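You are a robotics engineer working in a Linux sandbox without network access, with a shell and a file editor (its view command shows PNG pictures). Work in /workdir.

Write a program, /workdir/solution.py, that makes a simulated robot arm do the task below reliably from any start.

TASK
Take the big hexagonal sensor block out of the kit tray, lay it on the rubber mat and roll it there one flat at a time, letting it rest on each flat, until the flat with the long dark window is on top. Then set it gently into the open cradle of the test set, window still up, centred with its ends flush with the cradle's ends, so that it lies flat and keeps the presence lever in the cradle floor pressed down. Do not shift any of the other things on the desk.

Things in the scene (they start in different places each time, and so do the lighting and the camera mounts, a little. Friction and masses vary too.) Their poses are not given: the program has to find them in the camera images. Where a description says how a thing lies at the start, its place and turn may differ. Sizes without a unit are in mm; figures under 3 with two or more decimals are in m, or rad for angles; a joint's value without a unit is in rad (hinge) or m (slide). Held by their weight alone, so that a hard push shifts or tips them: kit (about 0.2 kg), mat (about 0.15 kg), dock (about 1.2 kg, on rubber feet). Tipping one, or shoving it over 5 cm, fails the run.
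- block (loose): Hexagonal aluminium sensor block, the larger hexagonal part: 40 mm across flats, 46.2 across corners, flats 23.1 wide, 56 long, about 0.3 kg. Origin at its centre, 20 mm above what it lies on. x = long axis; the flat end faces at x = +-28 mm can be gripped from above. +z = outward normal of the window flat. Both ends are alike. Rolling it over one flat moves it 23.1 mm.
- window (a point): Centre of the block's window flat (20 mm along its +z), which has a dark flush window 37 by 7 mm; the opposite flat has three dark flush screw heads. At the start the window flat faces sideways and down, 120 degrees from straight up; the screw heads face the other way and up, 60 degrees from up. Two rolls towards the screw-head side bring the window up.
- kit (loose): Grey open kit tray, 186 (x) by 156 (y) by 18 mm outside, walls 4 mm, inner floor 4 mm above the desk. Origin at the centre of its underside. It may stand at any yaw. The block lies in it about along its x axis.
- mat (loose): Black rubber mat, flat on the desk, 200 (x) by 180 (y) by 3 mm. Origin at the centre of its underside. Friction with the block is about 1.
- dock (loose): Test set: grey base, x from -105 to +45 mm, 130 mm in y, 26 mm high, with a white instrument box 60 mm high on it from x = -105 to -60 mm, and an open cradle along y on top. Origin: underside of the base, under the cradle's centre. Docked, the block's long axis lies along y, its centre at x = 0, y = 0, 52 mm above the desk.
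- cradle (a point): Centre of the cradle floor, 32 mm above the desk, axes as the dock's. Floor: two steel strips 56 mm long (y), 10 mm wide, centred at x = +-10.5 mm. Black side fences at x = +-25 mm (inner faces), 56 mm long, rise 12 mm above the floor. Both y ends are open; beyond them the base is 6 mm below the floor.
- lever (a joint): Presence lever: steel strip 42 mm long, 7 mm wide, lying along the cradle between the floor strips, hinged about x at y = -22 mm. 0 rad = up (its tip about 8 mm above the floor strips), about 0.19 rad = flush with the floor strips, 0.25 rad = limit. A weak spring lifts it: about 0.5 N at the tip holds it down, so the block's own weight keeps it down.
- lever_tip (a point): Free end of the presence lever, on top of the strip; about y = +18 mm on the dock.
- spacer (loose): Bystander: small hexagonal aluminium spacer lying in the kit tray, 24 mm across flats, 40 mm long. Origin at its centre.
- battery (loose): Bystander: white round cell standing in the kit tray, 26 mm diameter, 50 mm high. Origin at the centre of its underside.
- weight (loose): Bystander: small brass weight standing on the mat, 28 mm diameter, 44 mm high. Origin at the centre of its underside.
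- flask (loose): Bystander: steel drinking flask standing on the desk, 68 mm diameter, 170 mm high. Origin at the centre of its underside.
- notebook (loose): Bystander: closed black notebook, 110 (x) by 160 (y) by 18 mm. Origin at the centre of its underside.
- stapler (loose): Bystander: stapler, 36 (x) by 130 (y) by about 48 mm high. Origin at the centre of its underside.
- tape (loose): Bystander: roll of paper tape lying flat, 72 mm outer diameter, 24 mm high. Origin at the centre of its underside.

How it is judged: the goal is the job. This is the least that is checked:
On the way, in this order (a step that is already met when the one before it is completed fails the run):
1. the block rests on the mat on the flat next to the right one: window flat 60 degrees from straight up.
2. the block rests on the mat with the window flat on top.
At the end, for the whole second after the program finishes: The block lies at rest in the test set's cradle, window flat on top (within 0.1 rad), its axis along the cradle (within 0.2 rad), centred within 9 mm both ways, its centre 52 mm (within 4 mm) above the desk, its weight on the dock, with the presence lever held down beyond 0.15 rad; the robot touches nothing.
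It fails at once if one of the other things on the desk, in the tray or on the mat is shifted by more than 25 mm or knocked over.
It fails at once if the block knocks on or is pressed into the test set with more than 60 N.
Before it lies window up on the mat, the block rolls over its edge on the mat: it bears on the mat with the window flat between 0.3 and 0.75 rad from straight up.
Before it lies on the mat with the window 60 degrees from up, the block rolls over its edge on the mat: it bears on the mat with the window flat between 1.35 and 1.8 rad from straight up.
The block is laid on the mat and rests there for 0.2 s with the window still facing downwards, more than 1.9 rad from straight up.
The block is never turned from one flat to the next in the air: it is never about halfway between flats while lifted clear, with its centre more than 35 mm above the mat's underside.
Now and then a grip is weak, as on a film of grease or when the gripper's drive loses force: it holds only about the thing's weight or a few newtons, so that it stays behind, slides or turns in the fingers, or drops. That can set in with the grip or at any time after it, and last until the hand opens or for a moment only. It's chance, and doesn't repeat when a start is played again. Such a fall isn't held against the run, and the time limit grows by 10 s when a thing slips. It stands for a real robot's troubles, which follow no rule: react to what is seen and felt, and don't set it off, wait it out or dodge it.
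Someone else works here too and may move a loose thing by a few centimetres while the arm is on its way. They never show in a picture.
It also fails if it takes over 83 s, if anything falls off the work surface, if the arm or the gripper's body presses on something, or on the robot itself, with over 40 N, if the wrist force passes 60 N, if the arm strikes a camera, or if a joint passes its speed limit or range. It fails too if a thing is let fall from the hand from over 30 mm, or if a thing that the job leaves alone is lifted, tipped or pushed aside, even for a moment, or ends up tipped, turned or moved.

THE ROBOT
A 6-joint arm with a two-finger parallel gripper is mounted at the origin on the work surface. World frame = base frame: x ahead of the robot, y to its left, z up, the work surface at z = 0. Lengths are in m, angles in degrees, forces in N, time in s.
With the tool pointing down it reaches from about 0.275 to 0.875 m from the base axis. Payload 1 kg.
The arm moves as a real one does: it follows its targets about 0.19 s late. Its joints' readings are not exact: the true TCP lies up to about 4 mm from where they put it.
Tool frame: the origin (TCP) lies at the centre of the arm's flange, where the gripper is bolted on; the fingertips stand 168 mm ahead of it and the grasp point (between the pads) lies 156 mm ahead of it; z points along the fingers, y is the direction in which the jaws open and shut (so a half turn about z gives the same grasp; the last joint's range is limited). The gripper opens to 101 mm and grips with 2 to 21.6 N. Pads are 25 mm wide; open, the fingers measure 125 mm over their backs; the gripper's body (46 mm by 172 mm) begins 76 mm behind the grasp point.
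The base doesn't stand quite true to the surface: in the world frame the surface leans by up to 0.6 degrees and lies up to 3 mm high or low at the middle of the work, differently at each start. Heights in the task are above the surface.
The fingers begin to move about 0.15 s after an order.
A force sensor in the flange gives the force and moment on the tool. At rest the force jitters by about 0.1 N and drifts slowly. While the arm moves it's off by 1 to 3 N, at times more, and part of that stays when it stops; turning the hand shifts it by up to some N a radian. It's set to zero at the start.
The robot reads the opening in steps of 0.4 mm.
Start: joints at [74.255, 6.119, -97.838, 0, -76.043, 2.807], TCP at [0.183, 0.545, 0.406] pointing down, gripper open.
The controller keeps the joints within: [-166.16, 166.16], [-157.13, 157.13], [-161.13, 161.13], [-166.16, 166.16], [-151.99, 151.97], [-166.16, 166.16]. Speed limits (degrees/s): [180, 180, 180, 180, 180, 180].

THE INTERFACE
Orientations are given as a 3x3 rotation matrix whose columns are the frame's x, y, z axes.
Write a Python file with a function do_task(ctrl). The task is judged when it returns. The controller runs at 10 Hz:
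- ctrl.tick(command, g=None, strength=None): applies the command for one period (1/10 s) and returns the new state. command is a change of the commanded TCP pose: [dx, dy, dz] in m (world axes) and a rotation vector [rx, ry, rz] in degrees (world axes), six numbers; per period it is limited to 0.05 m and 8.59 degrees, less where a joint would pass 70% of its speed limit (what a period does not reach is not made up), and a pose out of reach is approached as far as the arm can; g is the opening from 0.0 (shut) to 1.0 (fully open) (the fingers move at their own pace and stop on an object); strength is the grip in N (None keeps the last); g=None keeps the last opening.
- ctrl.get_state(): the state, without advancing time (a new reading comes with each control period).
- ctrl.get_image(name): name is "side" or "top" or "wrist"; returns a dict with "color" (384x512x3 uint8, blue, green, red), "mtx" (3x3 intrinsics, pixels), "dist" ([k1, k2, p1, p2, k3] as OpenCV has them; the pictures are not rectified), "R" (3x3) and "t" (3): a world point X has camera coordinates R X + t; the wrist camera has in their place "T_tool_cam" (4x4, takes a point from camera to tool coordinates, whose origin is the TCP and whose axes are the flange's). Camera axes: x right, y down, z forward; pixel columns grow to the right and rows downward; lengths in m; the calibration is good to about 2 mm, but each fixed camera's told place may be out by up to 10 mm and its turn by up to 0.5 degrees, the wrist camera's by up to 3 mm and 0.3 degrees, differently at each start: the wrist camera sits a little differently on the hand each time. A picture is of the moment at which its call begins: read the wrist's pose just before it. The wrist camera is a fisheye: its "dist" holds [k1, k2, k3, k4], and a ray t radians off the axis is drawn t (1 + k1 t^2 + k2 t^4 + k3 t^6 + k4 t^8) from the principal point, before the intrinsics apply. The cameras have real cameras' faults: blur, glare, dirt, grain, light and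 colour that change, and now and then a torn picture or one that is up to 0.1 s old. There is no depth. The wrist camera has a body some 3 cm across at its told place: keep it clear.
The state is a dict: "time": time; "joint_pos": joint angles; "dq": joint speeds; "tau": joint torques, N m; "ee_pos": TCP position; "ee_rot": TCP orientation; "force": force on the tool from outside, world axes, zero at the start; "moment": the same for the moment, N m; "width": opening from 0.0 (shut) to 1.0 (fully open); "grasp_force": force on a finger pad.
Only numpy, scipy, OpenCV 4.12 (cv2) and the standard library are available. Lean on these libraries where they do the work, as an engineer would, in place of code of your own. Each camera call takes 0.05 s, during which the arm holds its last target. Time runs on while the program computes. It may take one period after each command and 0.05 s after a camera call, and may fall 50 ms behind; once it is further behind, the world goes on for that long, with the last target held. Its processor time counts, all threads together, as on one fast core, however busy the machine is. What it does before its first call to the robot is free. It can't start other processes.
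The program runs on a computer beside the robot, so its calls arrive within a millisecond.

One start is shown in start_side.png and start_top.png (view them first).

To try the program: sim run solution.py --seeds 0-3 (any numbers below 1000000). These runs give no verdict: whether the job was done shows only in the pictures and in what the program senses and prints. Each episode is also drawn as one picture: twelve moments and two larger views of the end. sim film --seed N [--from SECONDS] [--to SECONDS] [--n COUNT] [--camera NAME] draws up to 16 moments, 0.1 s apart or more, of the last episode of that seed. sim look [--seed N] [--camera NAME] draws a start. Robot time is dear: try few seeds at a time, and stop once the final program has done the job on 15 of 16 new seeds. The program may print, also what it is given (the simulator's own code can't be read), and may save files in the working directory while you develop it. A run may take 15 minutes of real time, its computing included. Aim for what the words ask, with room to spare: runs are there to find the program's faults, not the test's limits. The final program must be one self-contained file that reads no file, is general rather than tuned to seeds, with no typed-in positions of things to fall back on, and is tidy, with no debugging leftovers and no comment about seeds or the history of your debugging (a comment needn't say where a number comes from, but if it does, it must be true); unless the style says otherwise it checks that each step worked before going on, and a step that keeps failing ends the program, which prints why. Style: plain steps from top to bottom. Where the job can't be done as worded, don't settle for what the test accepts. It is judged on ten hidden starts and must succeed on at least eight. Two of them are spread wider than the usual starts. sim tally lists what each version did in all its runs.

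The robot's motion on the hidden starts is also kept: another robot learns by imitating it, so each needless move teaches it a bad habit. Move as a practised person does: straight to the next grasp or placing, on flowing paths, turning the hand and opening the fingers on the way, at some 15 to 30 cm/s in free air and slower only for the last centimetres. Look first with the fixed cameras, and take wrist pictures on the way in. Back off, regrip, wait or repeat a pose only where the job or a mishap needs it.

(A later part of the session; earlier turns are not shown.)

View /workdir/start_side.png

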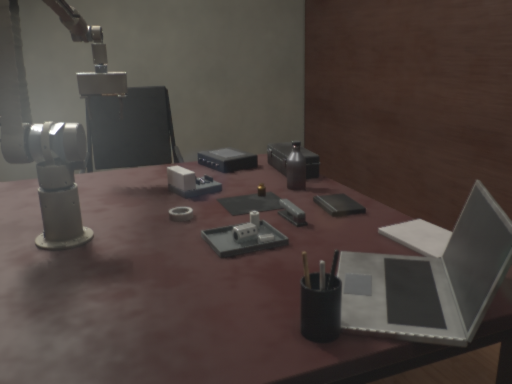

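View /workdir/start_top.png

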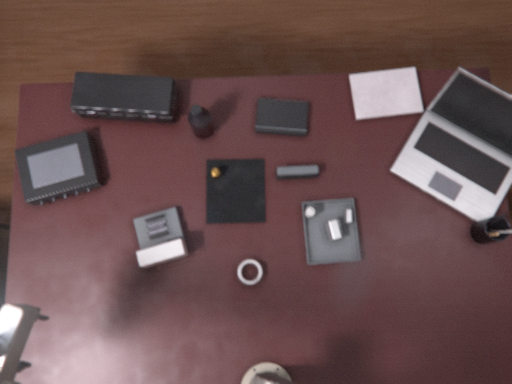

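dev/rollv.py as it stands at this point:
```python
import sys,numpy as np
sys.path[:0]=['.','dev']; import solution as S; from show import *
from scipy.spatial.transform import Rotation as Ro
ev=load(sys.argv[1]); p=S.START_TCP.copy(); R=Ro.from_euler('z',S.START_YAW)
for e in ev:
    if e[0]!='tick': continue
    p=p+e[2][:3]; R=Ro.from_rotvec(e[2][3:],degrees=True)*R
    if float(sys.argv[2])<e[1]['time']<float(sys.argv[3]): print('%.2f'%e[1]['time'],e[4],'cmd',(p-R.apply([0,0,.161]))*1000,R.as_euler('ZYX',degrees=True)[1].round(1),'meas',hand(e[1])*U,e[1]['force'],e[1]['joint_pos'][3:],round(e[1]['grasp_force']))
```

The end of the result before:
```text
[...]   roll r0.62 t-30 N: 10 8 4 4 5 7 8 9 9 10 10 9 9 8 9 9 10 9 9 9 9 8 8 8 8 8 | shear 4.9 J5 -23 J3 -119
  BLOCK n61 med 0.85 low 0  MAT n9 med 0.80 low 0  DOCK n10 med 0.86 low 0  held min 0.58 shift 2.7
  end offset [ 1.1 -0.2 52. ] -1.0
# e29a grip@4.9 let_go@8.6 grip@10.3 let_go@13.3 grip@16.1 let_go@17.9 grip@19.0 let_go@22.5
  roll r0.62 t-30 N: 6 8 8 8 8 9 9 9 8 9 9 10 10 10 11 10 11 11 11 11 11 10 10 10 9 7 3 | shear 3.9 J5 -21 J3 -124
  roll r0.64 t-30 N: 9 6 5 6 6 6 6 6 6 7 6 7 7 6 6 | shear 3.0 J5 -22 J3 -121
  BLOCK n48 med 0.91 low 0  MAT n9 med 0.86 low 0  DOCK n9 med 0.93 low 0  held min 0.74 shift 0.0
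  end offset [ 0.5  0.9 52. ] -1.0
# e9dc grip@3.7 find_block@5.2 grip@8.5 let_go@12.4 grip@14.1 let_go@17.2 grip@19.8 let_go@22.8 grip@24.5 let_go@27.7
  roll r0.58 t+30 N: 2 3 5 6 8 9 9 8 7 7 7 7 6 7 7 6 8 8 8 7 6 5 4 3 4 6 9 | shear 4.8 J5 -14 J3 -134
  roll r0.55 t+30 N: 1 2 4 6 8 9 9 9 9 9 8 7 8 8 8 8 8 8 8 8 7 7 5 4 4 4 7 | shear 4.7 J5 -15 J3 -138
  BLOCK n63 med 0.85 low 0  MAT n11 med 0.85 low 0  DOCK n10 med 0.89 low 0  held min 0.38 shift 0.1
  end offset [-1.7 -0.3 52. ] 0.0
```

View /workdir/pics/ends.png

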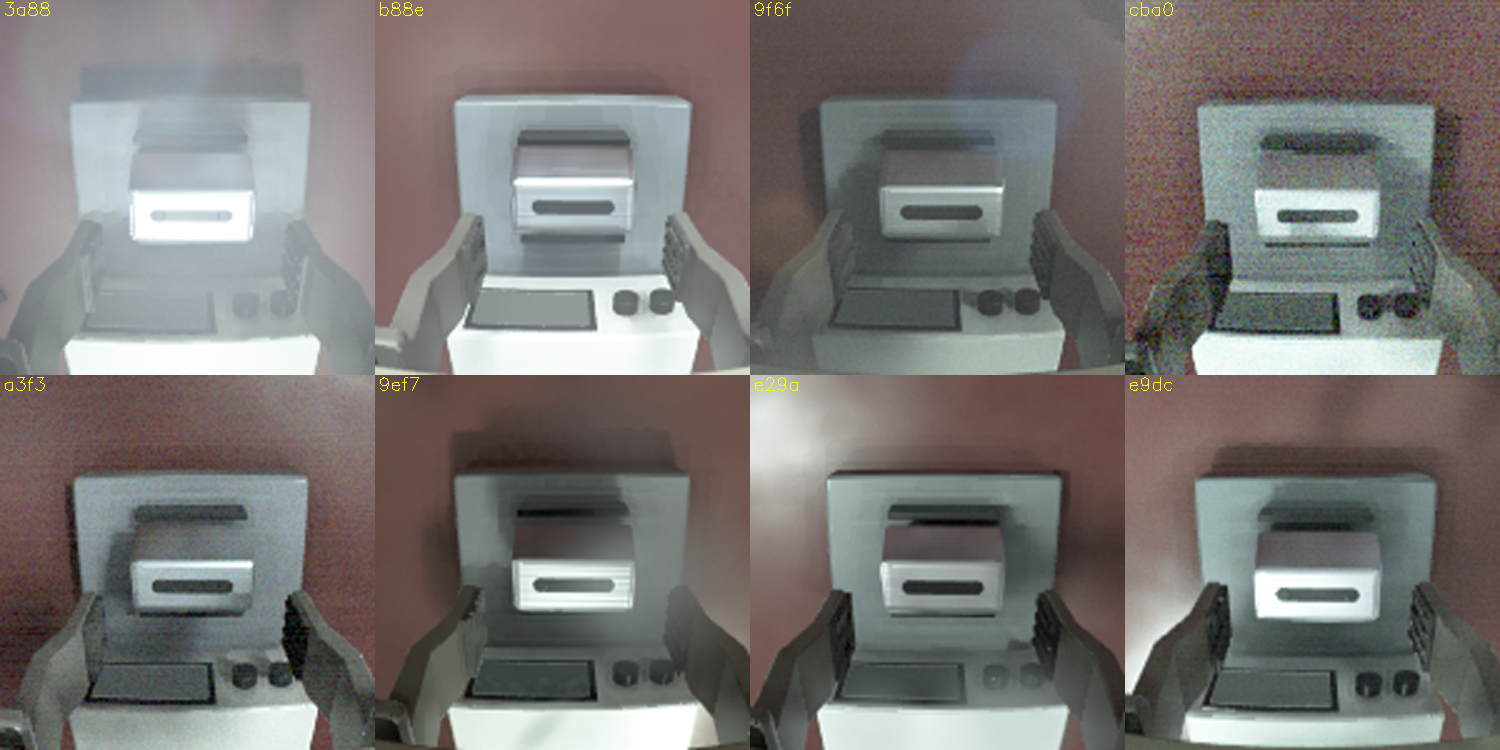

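```bash
cd /workdir; python3 dev/rollv.py a3f3 9.9 22.8 | grep roll; python3 dev/rollv.py e29a 16.2 18.5; python3 dev/show.py cba0 4 7.2 s | grep MAT; python3 dev/show.py b88e 25 31 s | grep DOCK
```

View /workdir/pics/a.png

```text
10.21 roll cmd [496.6 -27.8  18.4] 29.7 meas [496.7 -27.8  19.7 -23.5  29.9] [ 1.8 -0.1 -2. ] [  9.1 -80.8  14.5] 20
10.31 roll cmd [496.5 -27.7  17.7] 29.3 meas [496.7 -27.8  19.7 -23.5  29.8] [ 1.6 -0.5 -1. ] [  9.1 -80.8  14.5] 20
10.41 roll cmd [496.1 -27.6  17.3] 28.2 meas [496.7 -27.8  19.7 -23.5  29.7] [ 1.1 -0.5  1.2] [  9.1 -80.6  14.5] 20
10.51 roll cmd [495.6 -27.4  17.5] 26.7 meas [496.5 -27.7  19.7 -23.5  29. ] [ 0.8 -0.6  3.2] [  8.9 -79.9  14.6] 20
10.61 roll cmd [494.9 -27.1  17.9] 24.7 meas [496.2 -27.6  19.8 -23.5  27.8] [ 0.7 -0.5  4.3] [  8.7 -78.7  14.8] 20
10.71 roll cmd [494.  -26.7  18.4] 22.2 meas [495.7 -27.3  20.  -23.5  26.1] [ 0.3 -0.9  4.3] [  8.4 -77.   15.1] 20
10.81 roll cmd [493.  -26.3  18.9] 19.4 meas [495.  -27.   20.1 -23.5  24. ] [ 0.6 -1.   3.1] [  7.9 -74.8  15.4] 20
10.91 roll cmd [491.8 -25.9  19.2] 16.2 meas [494.3 -26.7  20.3 -23.5  21.4] [ 1.1 -0.9  2.9] [  7.4 -72.2  16. ] 20
11.01 roll cmd [490.6 -25.4  19.4] 12.8 meas [493.4 -26.3  20.5 -23.5  18.5] [ 1.6 -1.   2.2] [  6.7 -69.2  16.6] 20
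11.11 roll cmd [489.2 -24.8  19.5] 9.2 meas [492.4 -25.9  20.7 -23.5  15.3] [ 0.9 -0.4  1.2] [  5.8 -65.8  17.5] 20
11.21 roll cmd [487.8 -24.2  19.4] 5.3 meas [491.4 -25.4  20.8 -23.5  11.8] [ 1.8 -0.7  0.4] [  4.8 -62.2  18.6] 20
11.31 roll cmd [486.3 -23.6  19.1] 1.4 meas [490.2 -24.9  20.8 -23.6   8. ] [ 1.7 -0.6  0.7] [  3.6 -58.3  20. ] 20
11.41 roll cmd [484.8 -22.9  18.7] -2.5 meas [489.  -24.3  20.7 -23.6   4.2] [ 2.7 -1.  -0.4] [  2.  -54.3  21.8] 20
11.51 roll cmd [483.4 -22.3  18.1] -6.4 meas [487.6 -23.8  20.6 -23.6   0.3] [ 2.9 -0.1 -0.7] [  0.2 -50.1  24. ] 20
11.61 roll cmd [482.  -21.7  17.3] -10.1 meas [485.9 -23.2  20.4 -23.7  -3.5] [ 2.9 -0.2 -1. ] [ -2.1 -46.   26.6] 20
11.71 roll cmd [480.8 -21.1  16.5] -13.6 meas [484.5 -22.7  20.  -23.7  -7.4] [ 3.1  0.2 -0.4] [ -4.9 -41.9  29.8] 20
11.81 roll cmd [479.6 -20.6  15.7] -17.0 meas [483.3 -22.2  19.7 -23.7 -11. ] [ 2.8 -0.  -0.4] [ -8.3 -38.   33.6] 20
11.91 roll cmd [478.5 -20.1  14.8] -20.0 meas [482.1 -21.9  19.2 -23.8 -14.5] [ 2.   0.3 -1. ] [-12.4 -34.4  38.2] 20
12.01 roll cmd [477.6 -19.6  13.9] -22.7 meas [481.2 -21.5  18.8 -23.8 -17.9] [ 2.8 -0.1 -0.3] [-17.2 -31.   43.4] 20
12.11 roll cmd [476.8 -19.2  13.2] -25.0 meas [480.5 -21.3  18.3 -23.8 -20.8] [ 3.  -0.7  0.3] [-22.7 -28.1  49.2] 20
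12.21 roll cmd [476.2 -19.   12.7] -27.0 meas [479.8 -21.   17.9 -23.8 -23.4] [ 3.2 -0.2  0.3] [-28.7 -25.6  55.5] 20
12.31 roll cmd [475.7 -18.7  12.3] -28.5 meas [479.1 -20.8  17.6 -23.8 -25.7] [ 2.8 -1.2  0.7] [-34.8 -23.7  61.8] 20
12.41 roll cmd [475.4 -18.6  12.1] -29.5 meas [478.5 -20.5  17.3 -23.8 -27.5] [ 2.8 -1.8  0.1] [-40.5 -22.3  67.6] 20
12.51 roll cmd [475.3 -18.6  12. ] -29.9 meas [478.1 -20.3  17.1 -23.8 -28.9] [ 2.1 -1.7  0.9] [-45.3 -21.3  72.4] 20
12.61 roll cmd [475.3 -18.7  12.2] -30.0 meas [477.8 -20.1  17.  -23.8 -29.7] [ 2.4 -1.5  0.8] [-48.6 -20.7  75.7] 20
12.71 roll cmd [475.4 -18.7  12.3] -30.0 meas [477.7 -19.9  16.9 -23.8 -30.2] [ 2.  -2.5  1.7] [-50.3 -20.5  77.3] 20
12.81 roll cmd [475.4 -18.8  12.6] -30.0 meas [477.7 -19.9  16.9 -23.8 -30.3] [ 0.2 -2.7  4.7] [-50.9 -20.4  78. ] 20
15.86 roll cmd [473.6 -17.9  17.5] 29.8 meas [473.6 -18.   19.  -24.1  29.8] [ 1.7  0.2 -1.4] [  9.7 -79.3  15.2] 20
15.96 roll cmd [473.4 -17.8  17. ] 29.2 meas [473.5 -18.   19.1 -24.2  29.8] [ 1.7  0.2 -0.9] [  9.7 -79.3  15.2] 7
16.06 roll cmd [473.1 -17.6  16.6] 28.1 meas [474.  -18.2  18.4 -24.2  29.5] [ 1.1 -0.7 -0.2] [  9.6 -78.9  15.2] 6
16.16 roll cmd [472.6 -17.4  16.5] 26.5 meas [474.2 -18.3  17.5 -24.2  28.7] [ 1.8 -0.7  0.2] [  9.5 -78.   15.3] 6
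16.26 roll cmd [471.9 -17.1  16.5] 24.5 meas [473.9 -18.2  17.1 -24.2  27.4] [ 1.9 -0.4 -0.6] [  9.2 -76.8  15.6] 6
16.36 roll cmd [471.1 -16.8  16.4] 22.0 meas [473.  -17.8  17.  -24.1  25.7] [ 1.6 -0.7 -0.2] [  8.8 -75.1  15.9] 6
16.46 roll cmd [470.2 -16.3  16.4] 19.2 meas [472.1 -17.3  17.  -24.1  23.6] [ 2.1 -0.7 -1.2] [  8.4 -73.   16.3] 6
16.56 roll cmd [469.2 -15.9  16.1] 16.3 meas [471.1 -16.9  17.2 -24.1  21.1] [ 1.8 -0.4 -1.5] [  7.8 -70.5  16.9] 6
16.66 roll cmd [468.3 -15.5  15.8] 13.5 meas [470.2 -16.5  17.3 -24.1  18.4] [ 2.8 -0.9 -1.5] [  7.1 -67.7  17.7] 20
16.76 roll cmd [467.2 -15.   15.5] 10.5 meas [469.5 -16.1  17.4 -24.1  15.6] [ 2.3 -1.6 -0.1] [  6.3 -64.9  18.5] 20
16.86 roll cmd [465.9 -14.5  15.5] 6.7 meas [468.7 -15.8  17.5 -24.1  12.6] [ 1.7 -0.8  0.1] [  5.4 -61.9  19.6] 20
16.96 roll cmd [464.5 -13.8  15.3] 2.8 meas [467.9 -15.4  17.6 -24.1   9.2] [ 3.2 -0.3 -0.7] [  4.2 -58.5  20.9] 20
17.06 roll cmd [463.1 -13.2  14.8] -1.1 meas [466.8 -14.9  17.6 -24.2   5.5] [ 3.1 -1.2 -1.2] [  2.7 -54.7  22.7] 20
17.16 roll cmd [461.9 -12.6  14.2] -4.7 meas [465.2 -14.1  17.5 -24.2   1.8] [ 3.1 -0.6 -0.9] [  0.9 -50.8  24.9] 20
17.26 roll cmd [460.5 -12.   13.8] -8.5 meas [464.  -13.6  17.4 -24.2  -2. ] [ 3.  -0.7 -0.8] [ -1.3 -47.   27.5] 20
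19.86 roll cmd [469.7 -16.6  17.2] 29.9 meas [469.8 -16.6  18.8 -24.3  29.9] [ 1.3 -0.2 -2.2] [  9.8 -79.2  15.3] 20
19.96 roll cmd [469.6 -16.6  16.4] 29.7 meas [469.8 -16.6  18.8 -24.3  29.9] [ 1.1 -0.1 -1.8] [  9.8 -79.2  15.3] 20
20.06 roll cmd [469.5 -16.5  15.8] 29.2 meas [469.8 -16.6  18.8 -24.3  29.9] [0.7 0.4 0.5] [  9.8 -79.1  15.3] 20
20.16 roll cmd [469.1 -16.3  15.7] 28.1 meas [469.7 -16.6  18.8 -24.3  29.6] [0.4 0.2 3.7] [  9.8 -78.8  15.4] 20
20.26 roll cmd [468.5 -16.1  16.2] 26.5 meas [469.5 -16.5  18.8 -24.3  28.9] [0.3 0.3 5.7] [  9.6 -78.1  15.5] 20
20.36 roll cmd [467.8 -15.8  16.8] 24.4 meas [469.2 -16.4  18.9 -24.3  27.6] [1.1 0.2 5.6] [  9.3 -76.9  15.7] 20
20.46 roll cmd [466.9 -15.4  17.4] 21.9 meas [468.7 -16.1  19.1 -24.2  25.9] [0.3 0.2 4.8] [  9.  -75.2  16. ] 20
20.56 roll cmd [465.9 -15.   17.9] 19.1 meas [468.1 -15.8  19.3 -24.2  23.7] [-0.1  0.2  3.9] [  8.5 -73.   16.5] 20
20.66 roll cmd [464.7 -14.5  18.3] 15.9 meas [467.3 -15.5  19.5 -24.2  21.1] [0.6 0.2 2.5] [  7.9 -70.5  17.1] 20
20.76 roll cmd [463.5 -13.9  18.4] 12.4 meas [466.5 -15.1  19.7 -24.2  18.1] [ 1.4 -0.7  2.2] [  7.2 -67.5  17.9] 20
20.86 roll cmd [462.1 -13.4  18.5] 8.8 meas [465.5 -14.7  19.8 -24.2  14.9] [ 1.4 -0.7  0.6] [  6.2 -64.3  18.9] 20
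20.96 roll cmd [460.7 -12.8  18.3] 5.0 meas [464.5 -14.2  19.9 -24.3  11.3] [ 1.8  0.6 -0.4] [  5.1 -60.7  20.2] 20
21.06 roll cmd [459.3 -12.1  17.8] 1.1 meas [463.4 -13.7  20.  -24.3   7.6] [ 1.7 -0.2 -0.3] [  3.7 -57.   21.8] 20
21.16 roll cmd [457.8 -11.5  17.4] -2.9 meas [462.3 -13.1  19.9 -24.3   3.8] [ 2.7 -0.6 -1. ] [  2.  -53.   23.9] 20
21.26 roll cmd [456.6 -11.   16.7] -6.3 meas [461.  -12.6  19.8 -24.3  -0.1] [ 2.5 -0.8 -0.9] [ -0.1 -49.1  26.3] 20
21.36 roll cmd [455.4 -10.4  16. ] -9.6 meas [459.5 -12.1  19.6 -24.4  -3.8] [ 2.9 -1.2 -0.9] [ -2.4 -45.4  29.1] 20
21.46 roll cmd [454.2  -9.9  15.2] -12.9 meas [457.2 -11.7  19.2 -24.4  -7.1] [ 1.3 -0.2 -0.7] [ -5.2 -42.   32.4] 0
21.56 roll cmd [453.   -9.4  14.3] -16.3 meas [455.3 -11.5  17.9 -24.4 -10.4] [ 1.8 -0.5 -0.5] [ -8.5 -38.6  36.2] 0
21.66 roll cmd [451.9  -8.9  13.4] -19.4 meas [454.9 -11.1  17.7 -24.5 -13.9] [ 2.9  0.5 -0.2] [-12.6 -35.2  40.9] 1
21.76 roll cmd [450.9  -8.4  12.7] -22.2 meas [454.2 -10.7  17.3 -24.4 -17.2] [1.6 1.  1.8] [-17.6 -32.1  46.2] 20
21.86 roll cmd [450.   -8.   12.4] -24.7 meas [453.6 -10.5  17.8 -24.4 -20.3] [-1.3  1.   4.8] [-23.2 -29.6  52.3] 20
21.96 roll cmd [449.2  -7.7  12.5] -26.7 meas [453.  -10.3  18.3 -24.4 -23. ] [-3.6  1.6  9.3] [-29.2 -27.4  58.7] 20
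22.06 roll cmd [448.5  -7.4  13.5] -28.2 meas [452.5 -10.1  18.8 -24.4 -25.4] [-4.5 -0.  10.7] [-35.2 -25.8  65. ] 20
22.16 roll cmd [447.8  -7.2  14.5] -29.3 meas [452.   -9.9  19.3 -24.4 -27.4] [-1.3 -1.   7.9] [-40.7 -24.6  70.5] 20
22.26 roll cmd [447.5  -7.1  15.1] -29.9 meas [451.5  -9.6  19.7 -24.4 -28.8] [ 3.1 -3.2  2.2] [-45.  -23.7  75. ] 20
22.36 roll cmd [447.5  -7.3  15. ] -30.0 meas [450.8  -8.8  19.9 -24.4 -29.7] [ 2.4 -2.4  0.8] [-47.9 -23.2  77.9] 20
22.46 roll cmd [447.5  -7.4  15.1] -30.0 meas [450.5  -8.5  20.  -24.4 -30.2] [ 2.6 -2.7  1.3] [-49.5 -23.   79.6] 20
22.56 roll cmd [447.6  -7.5  15.2] -30.0 meas [450.5  -8.5  20.  -24.4 -30.4] [ 1.3 -3.3  4.1] [-50.2 -22.9  80.3] 20
16.27 grip cmd [637.3  42.8  25.3] -30.0 meas [638.4  41.1  29.9 -16.9 -30. ] [-1.4  1.4 -0.2] [-40.  -22.   63.2] 0
16.38 grip cmd [637.3  42.8  25.3] -30.0 meas [638.8  42.1  29.5 -16.8 -30.2] [-2.5  1.6  0.9] [-40.6 -21.6  63.8] 20
16.52 roll cmd [638.9  42.1  28.6] -29.7 meas [638.8  42.1  29.5 -16.8 -30.2] [-4.8  1.3  4.4] [-40.8 -21.6  64. ] 20
16.62 roll cmd [639.1  42.   29. ] -29.0 meas [638.6  42.2  28.8 -16.7 -30. ] [-1.3  0.7  2. ] [-40.  -21.7  63.1] 20
16.73 roll cmd [639.6  41.8  28.8] -27.7 meas [638.4  42.2  28.6 -16.7 -29.4] [-2.3  1.   0.9] [-38.2 -22.2  61.3] 20
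16.82 roll cmd [640.3  41.6  28.7] -26.0 meas [638.3  42.3  28.3 -16.7 -28.4] [-2.5  1.6  1.4] [-35.3 -23.1  58.4] 20
16.93 roll cmd [641.2  41.4  28.7] -23.8 meas [638.5  42.3  28.  -16.6 -27.1] [-3.3  2.   1.5] [-31.4 -24.5  54.6] 20
17.02 roll cmd [642.3  41.1  28.7] -21.2 meas [639.1  42.2  27.7 -16.6 -25.2] [-3.3  2.3  1.9] [-27.  -26.4  50.1] 20
17.12 roll cmd [643.5  40.7  28.8] -18.3 meas [640.   41.9  27.7 -16.6 -23. ] [-3.2  2.9  2. ] [-22.3 -28.9  45.4] 20
17.23 roll cmd [644.9  40.4  28.8] -15.0 meas [641.2  41.6  27.7 -16.6 -20.4] [-4.4  2.8  1.7] [-17.8 -31.9  40.8] 20
17.32 roll cmd [646.3  40.   28.7] -11.5 meas [642.6  41.3  27.7 -16.6 -17.4] [-3.7  2.1  2.1] [-13.7 -35.4  36.5] 20
17.43 roll cmd [647.9  39.6  28.6] -7.8 meas [644.1  40.9  27.6 -16.6 -14.1] [-2.9  2.5  2.4] [-10.  -39.3  32.7] 20
17.52 roll cmd [649.5  39.1  28.4] -3.9 meas [645.8  40.4  27.4 -16.7 -10.6] [-3.   1.5  2. ] [ -6.8 -43.6  29.4] 20
17.62 roll cmd [651.2  38.6  27.9] 0.0 meas [647.5  39.9  27.1 -16.6  -6.9] [-2.6  0.9  3.2] [ -4.1 -48.1  26.6] 20
17.73 roll cmd [652.8  38.1  27.6] 3.9 meas [649.4  39.4  26.6 -16.6  -3.1] [-3.   1.3  2.8] [ -1.8 -52.7  24.3] 20
17.82 roll cmd [654.4  37.6  27.1] 7.8 meas [651.3  38.8  26.  -16.6   0.8] [-1.3  1.5  2.3] [  0.1 -57.3  22.4] 20
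17.93 roll cmd [656.   37.2  26.4] 11.5 meas [653.2  38.2  25.2 -16.6   4.6] [-1.7  0.2  2.3] [  1.7 -61.9  20.9] 20
18.02 let_go cmd [653.2  38.2  25.2] 11.5 meas [655.4  37.5  23.8 -16.7   8.1] [-0.5  0.8  2.4] [  3.  -66.2  19.7] 20
18.12 let_go cmd [653.2  38.2  25.2] 11.5 meas [655.1  37.4  22.1 -16.7  10.2] [-0.3  1.3  0.7] [  3.8 -68.4  19.1] 0
18.23 let_go cmd [653.2  38.2  25.2] 11.5 meas [650.2  38.6  19.  -16.7  11.5] [-1.7  1.6  0.2] [  4.1 -69.5  18.9] 0
18.38  cmd [653.2  38.2  25.2] 11.5 meas [652.7  38.6  23.4 -16.6  11.4] [-0.8  1.5  0.4] [  4.2 -69.9  18.8] 0
       4.83 MAT [476.9 138.5   1.2  11.1  -0. ] m 0.22 False 
       4.97 MAT [480.8 110.    0.2  16.9  -0. ] m 0.33 False 
       5.12 MAT [479.9 111.    0.8  16.7  -0. ] m 0.43 False 
       5.28 MAT [480.  110.    0.4  16.3  -0. ] m 0.45 False 
       5.42 MAT [480.7 109.9  -0.1  16.5  -0. ] m 0.49 False 
       5.58 MAT [480.2 110.    0.3  16.4   0. ] m 0.57 False 
       5.72 MAT [480.  110.1   0.6  16.3   0. ] m 0.55 True 
       5.88 MAT [480.  109.7  -5.5  16.3   0. ] m 0.55 True 
       6.03 MAT [480.2 110.1   0.9  16.2   0. ] m 0.52 True 
       6.17 MAT [480.  109.9   1.   16.4   0. ] m 0.53 True 
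       26.84 DOCK [380.3 322.4  -0.3 343.    0. ] m 0.25 False 
       27.04 DOCK [382.9 320.4   0.1 346.    0. ] m 0.47 False 
       27.19 DOCK [382.8 320.2   1.2 345.2   0. ] m 0.48 False 
       27.34 DOCK [383.1 319.8   0.9 345.9   0. ] m 0.49 False 
       27.54 DOCK [385.4 320.9  -0.5 342.4   0. ] m 0.52 False 
       27.69 DOCK [385.4 320.7  -0.5 342.5  -0. ] m 0.52 True 
       27.99 DOCK [373.2 330.   -0.1 342.1  -0. ] m 0.45 True 
       28.19 DOCK [375.5 325.8   2.5 342.3   0. ] m 0.79 True 
       28.34 DOCK [382.7 321.2  -0.2 342.6  -0. ] m 0.77 True 
       28.49 DOCK [383.3 321.4  -0.2 342.   -0. ] m 0.79 True 
       30.24 DOCK [382.6 321.4   0.4 342.5  -0. ] m 0.79 True
```

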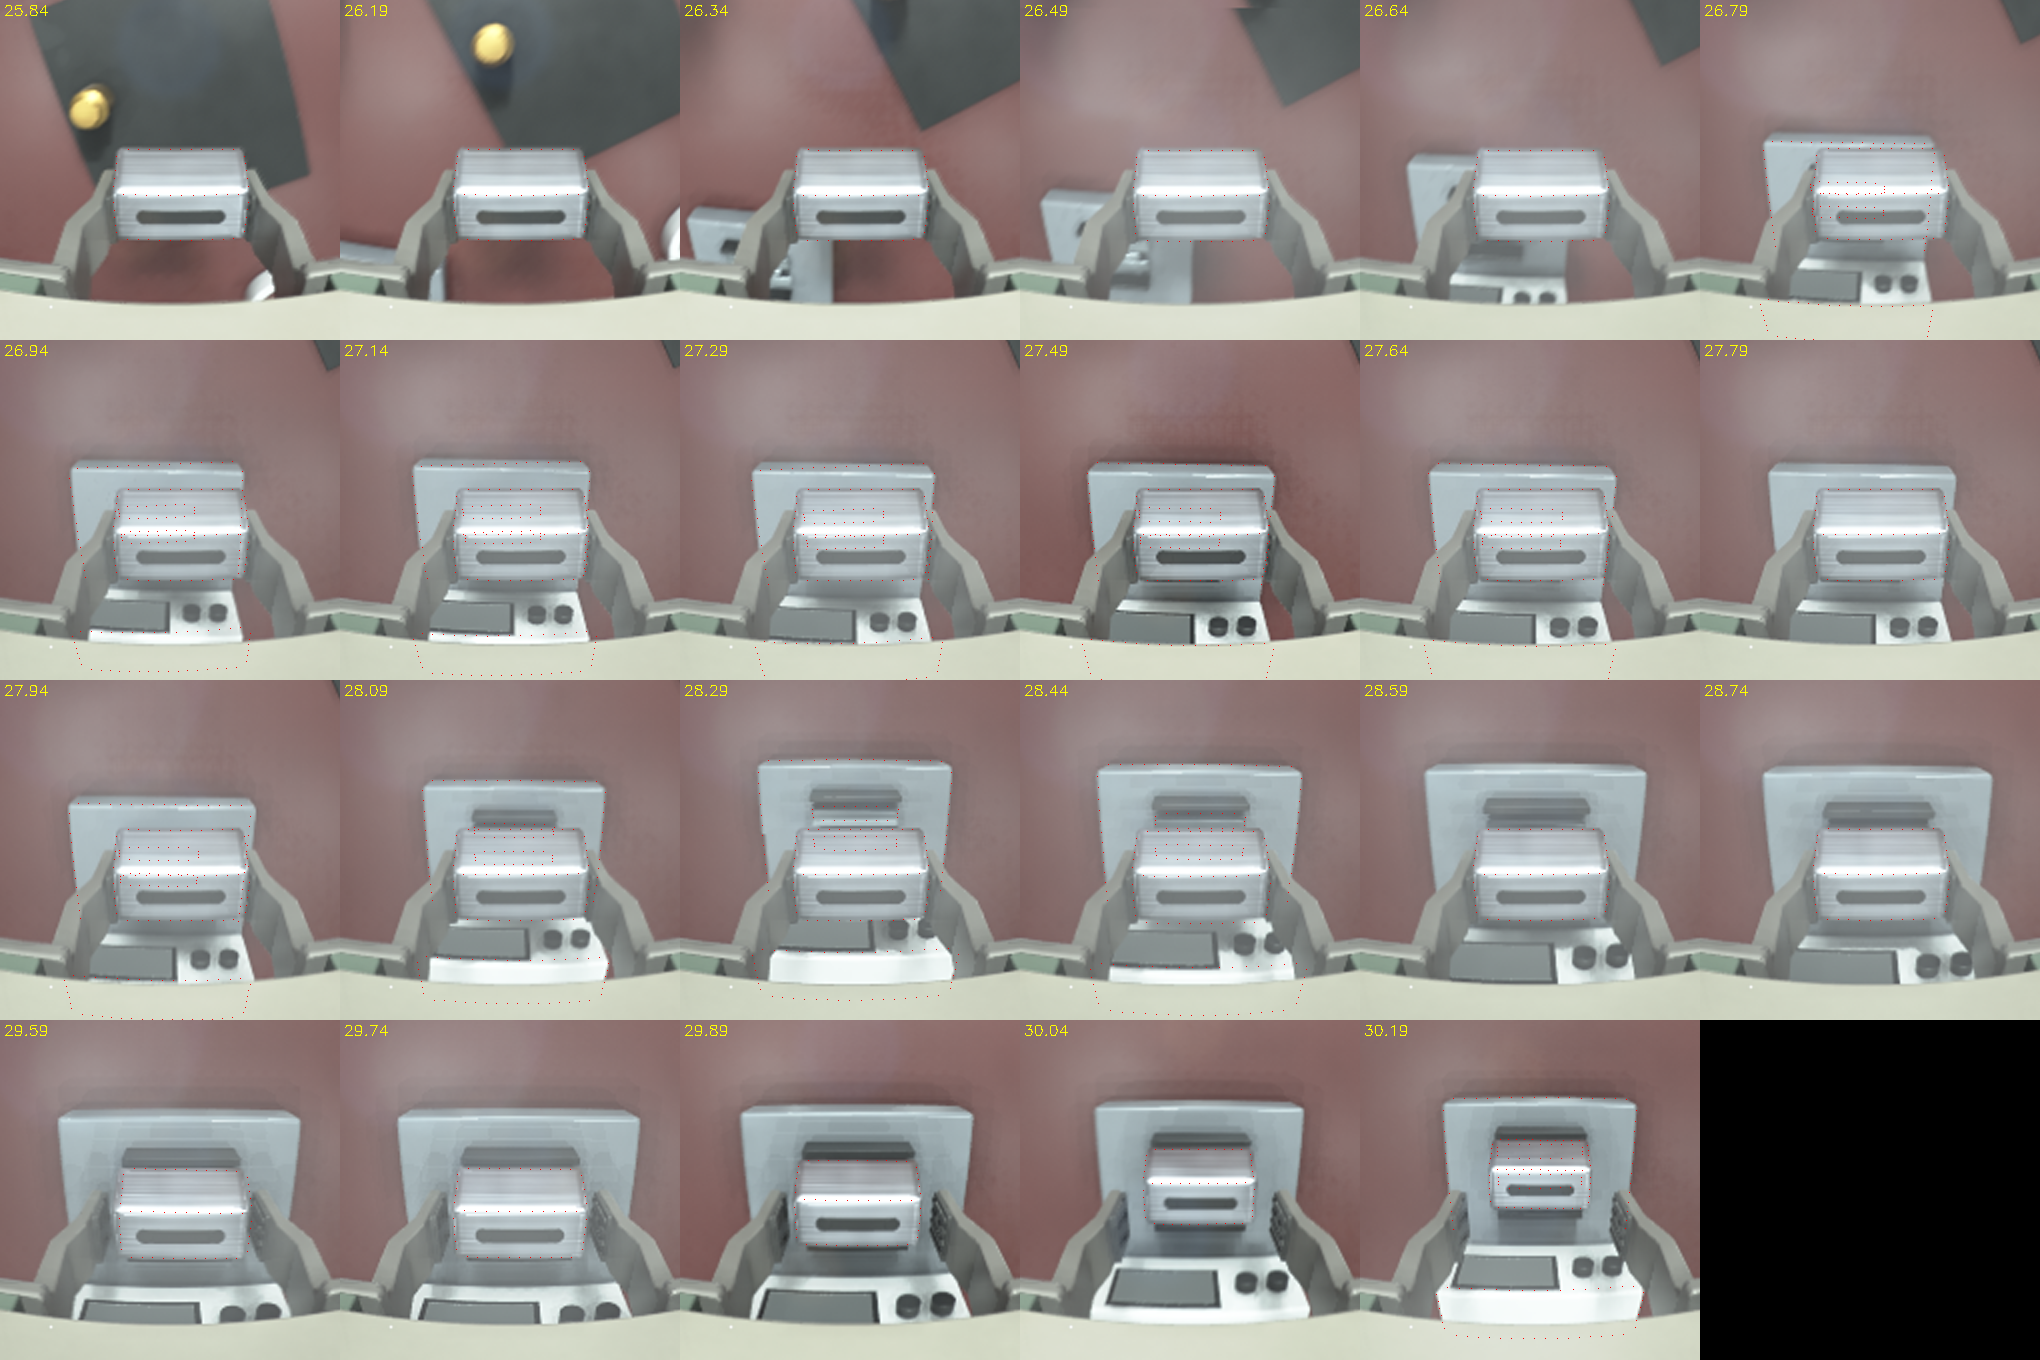

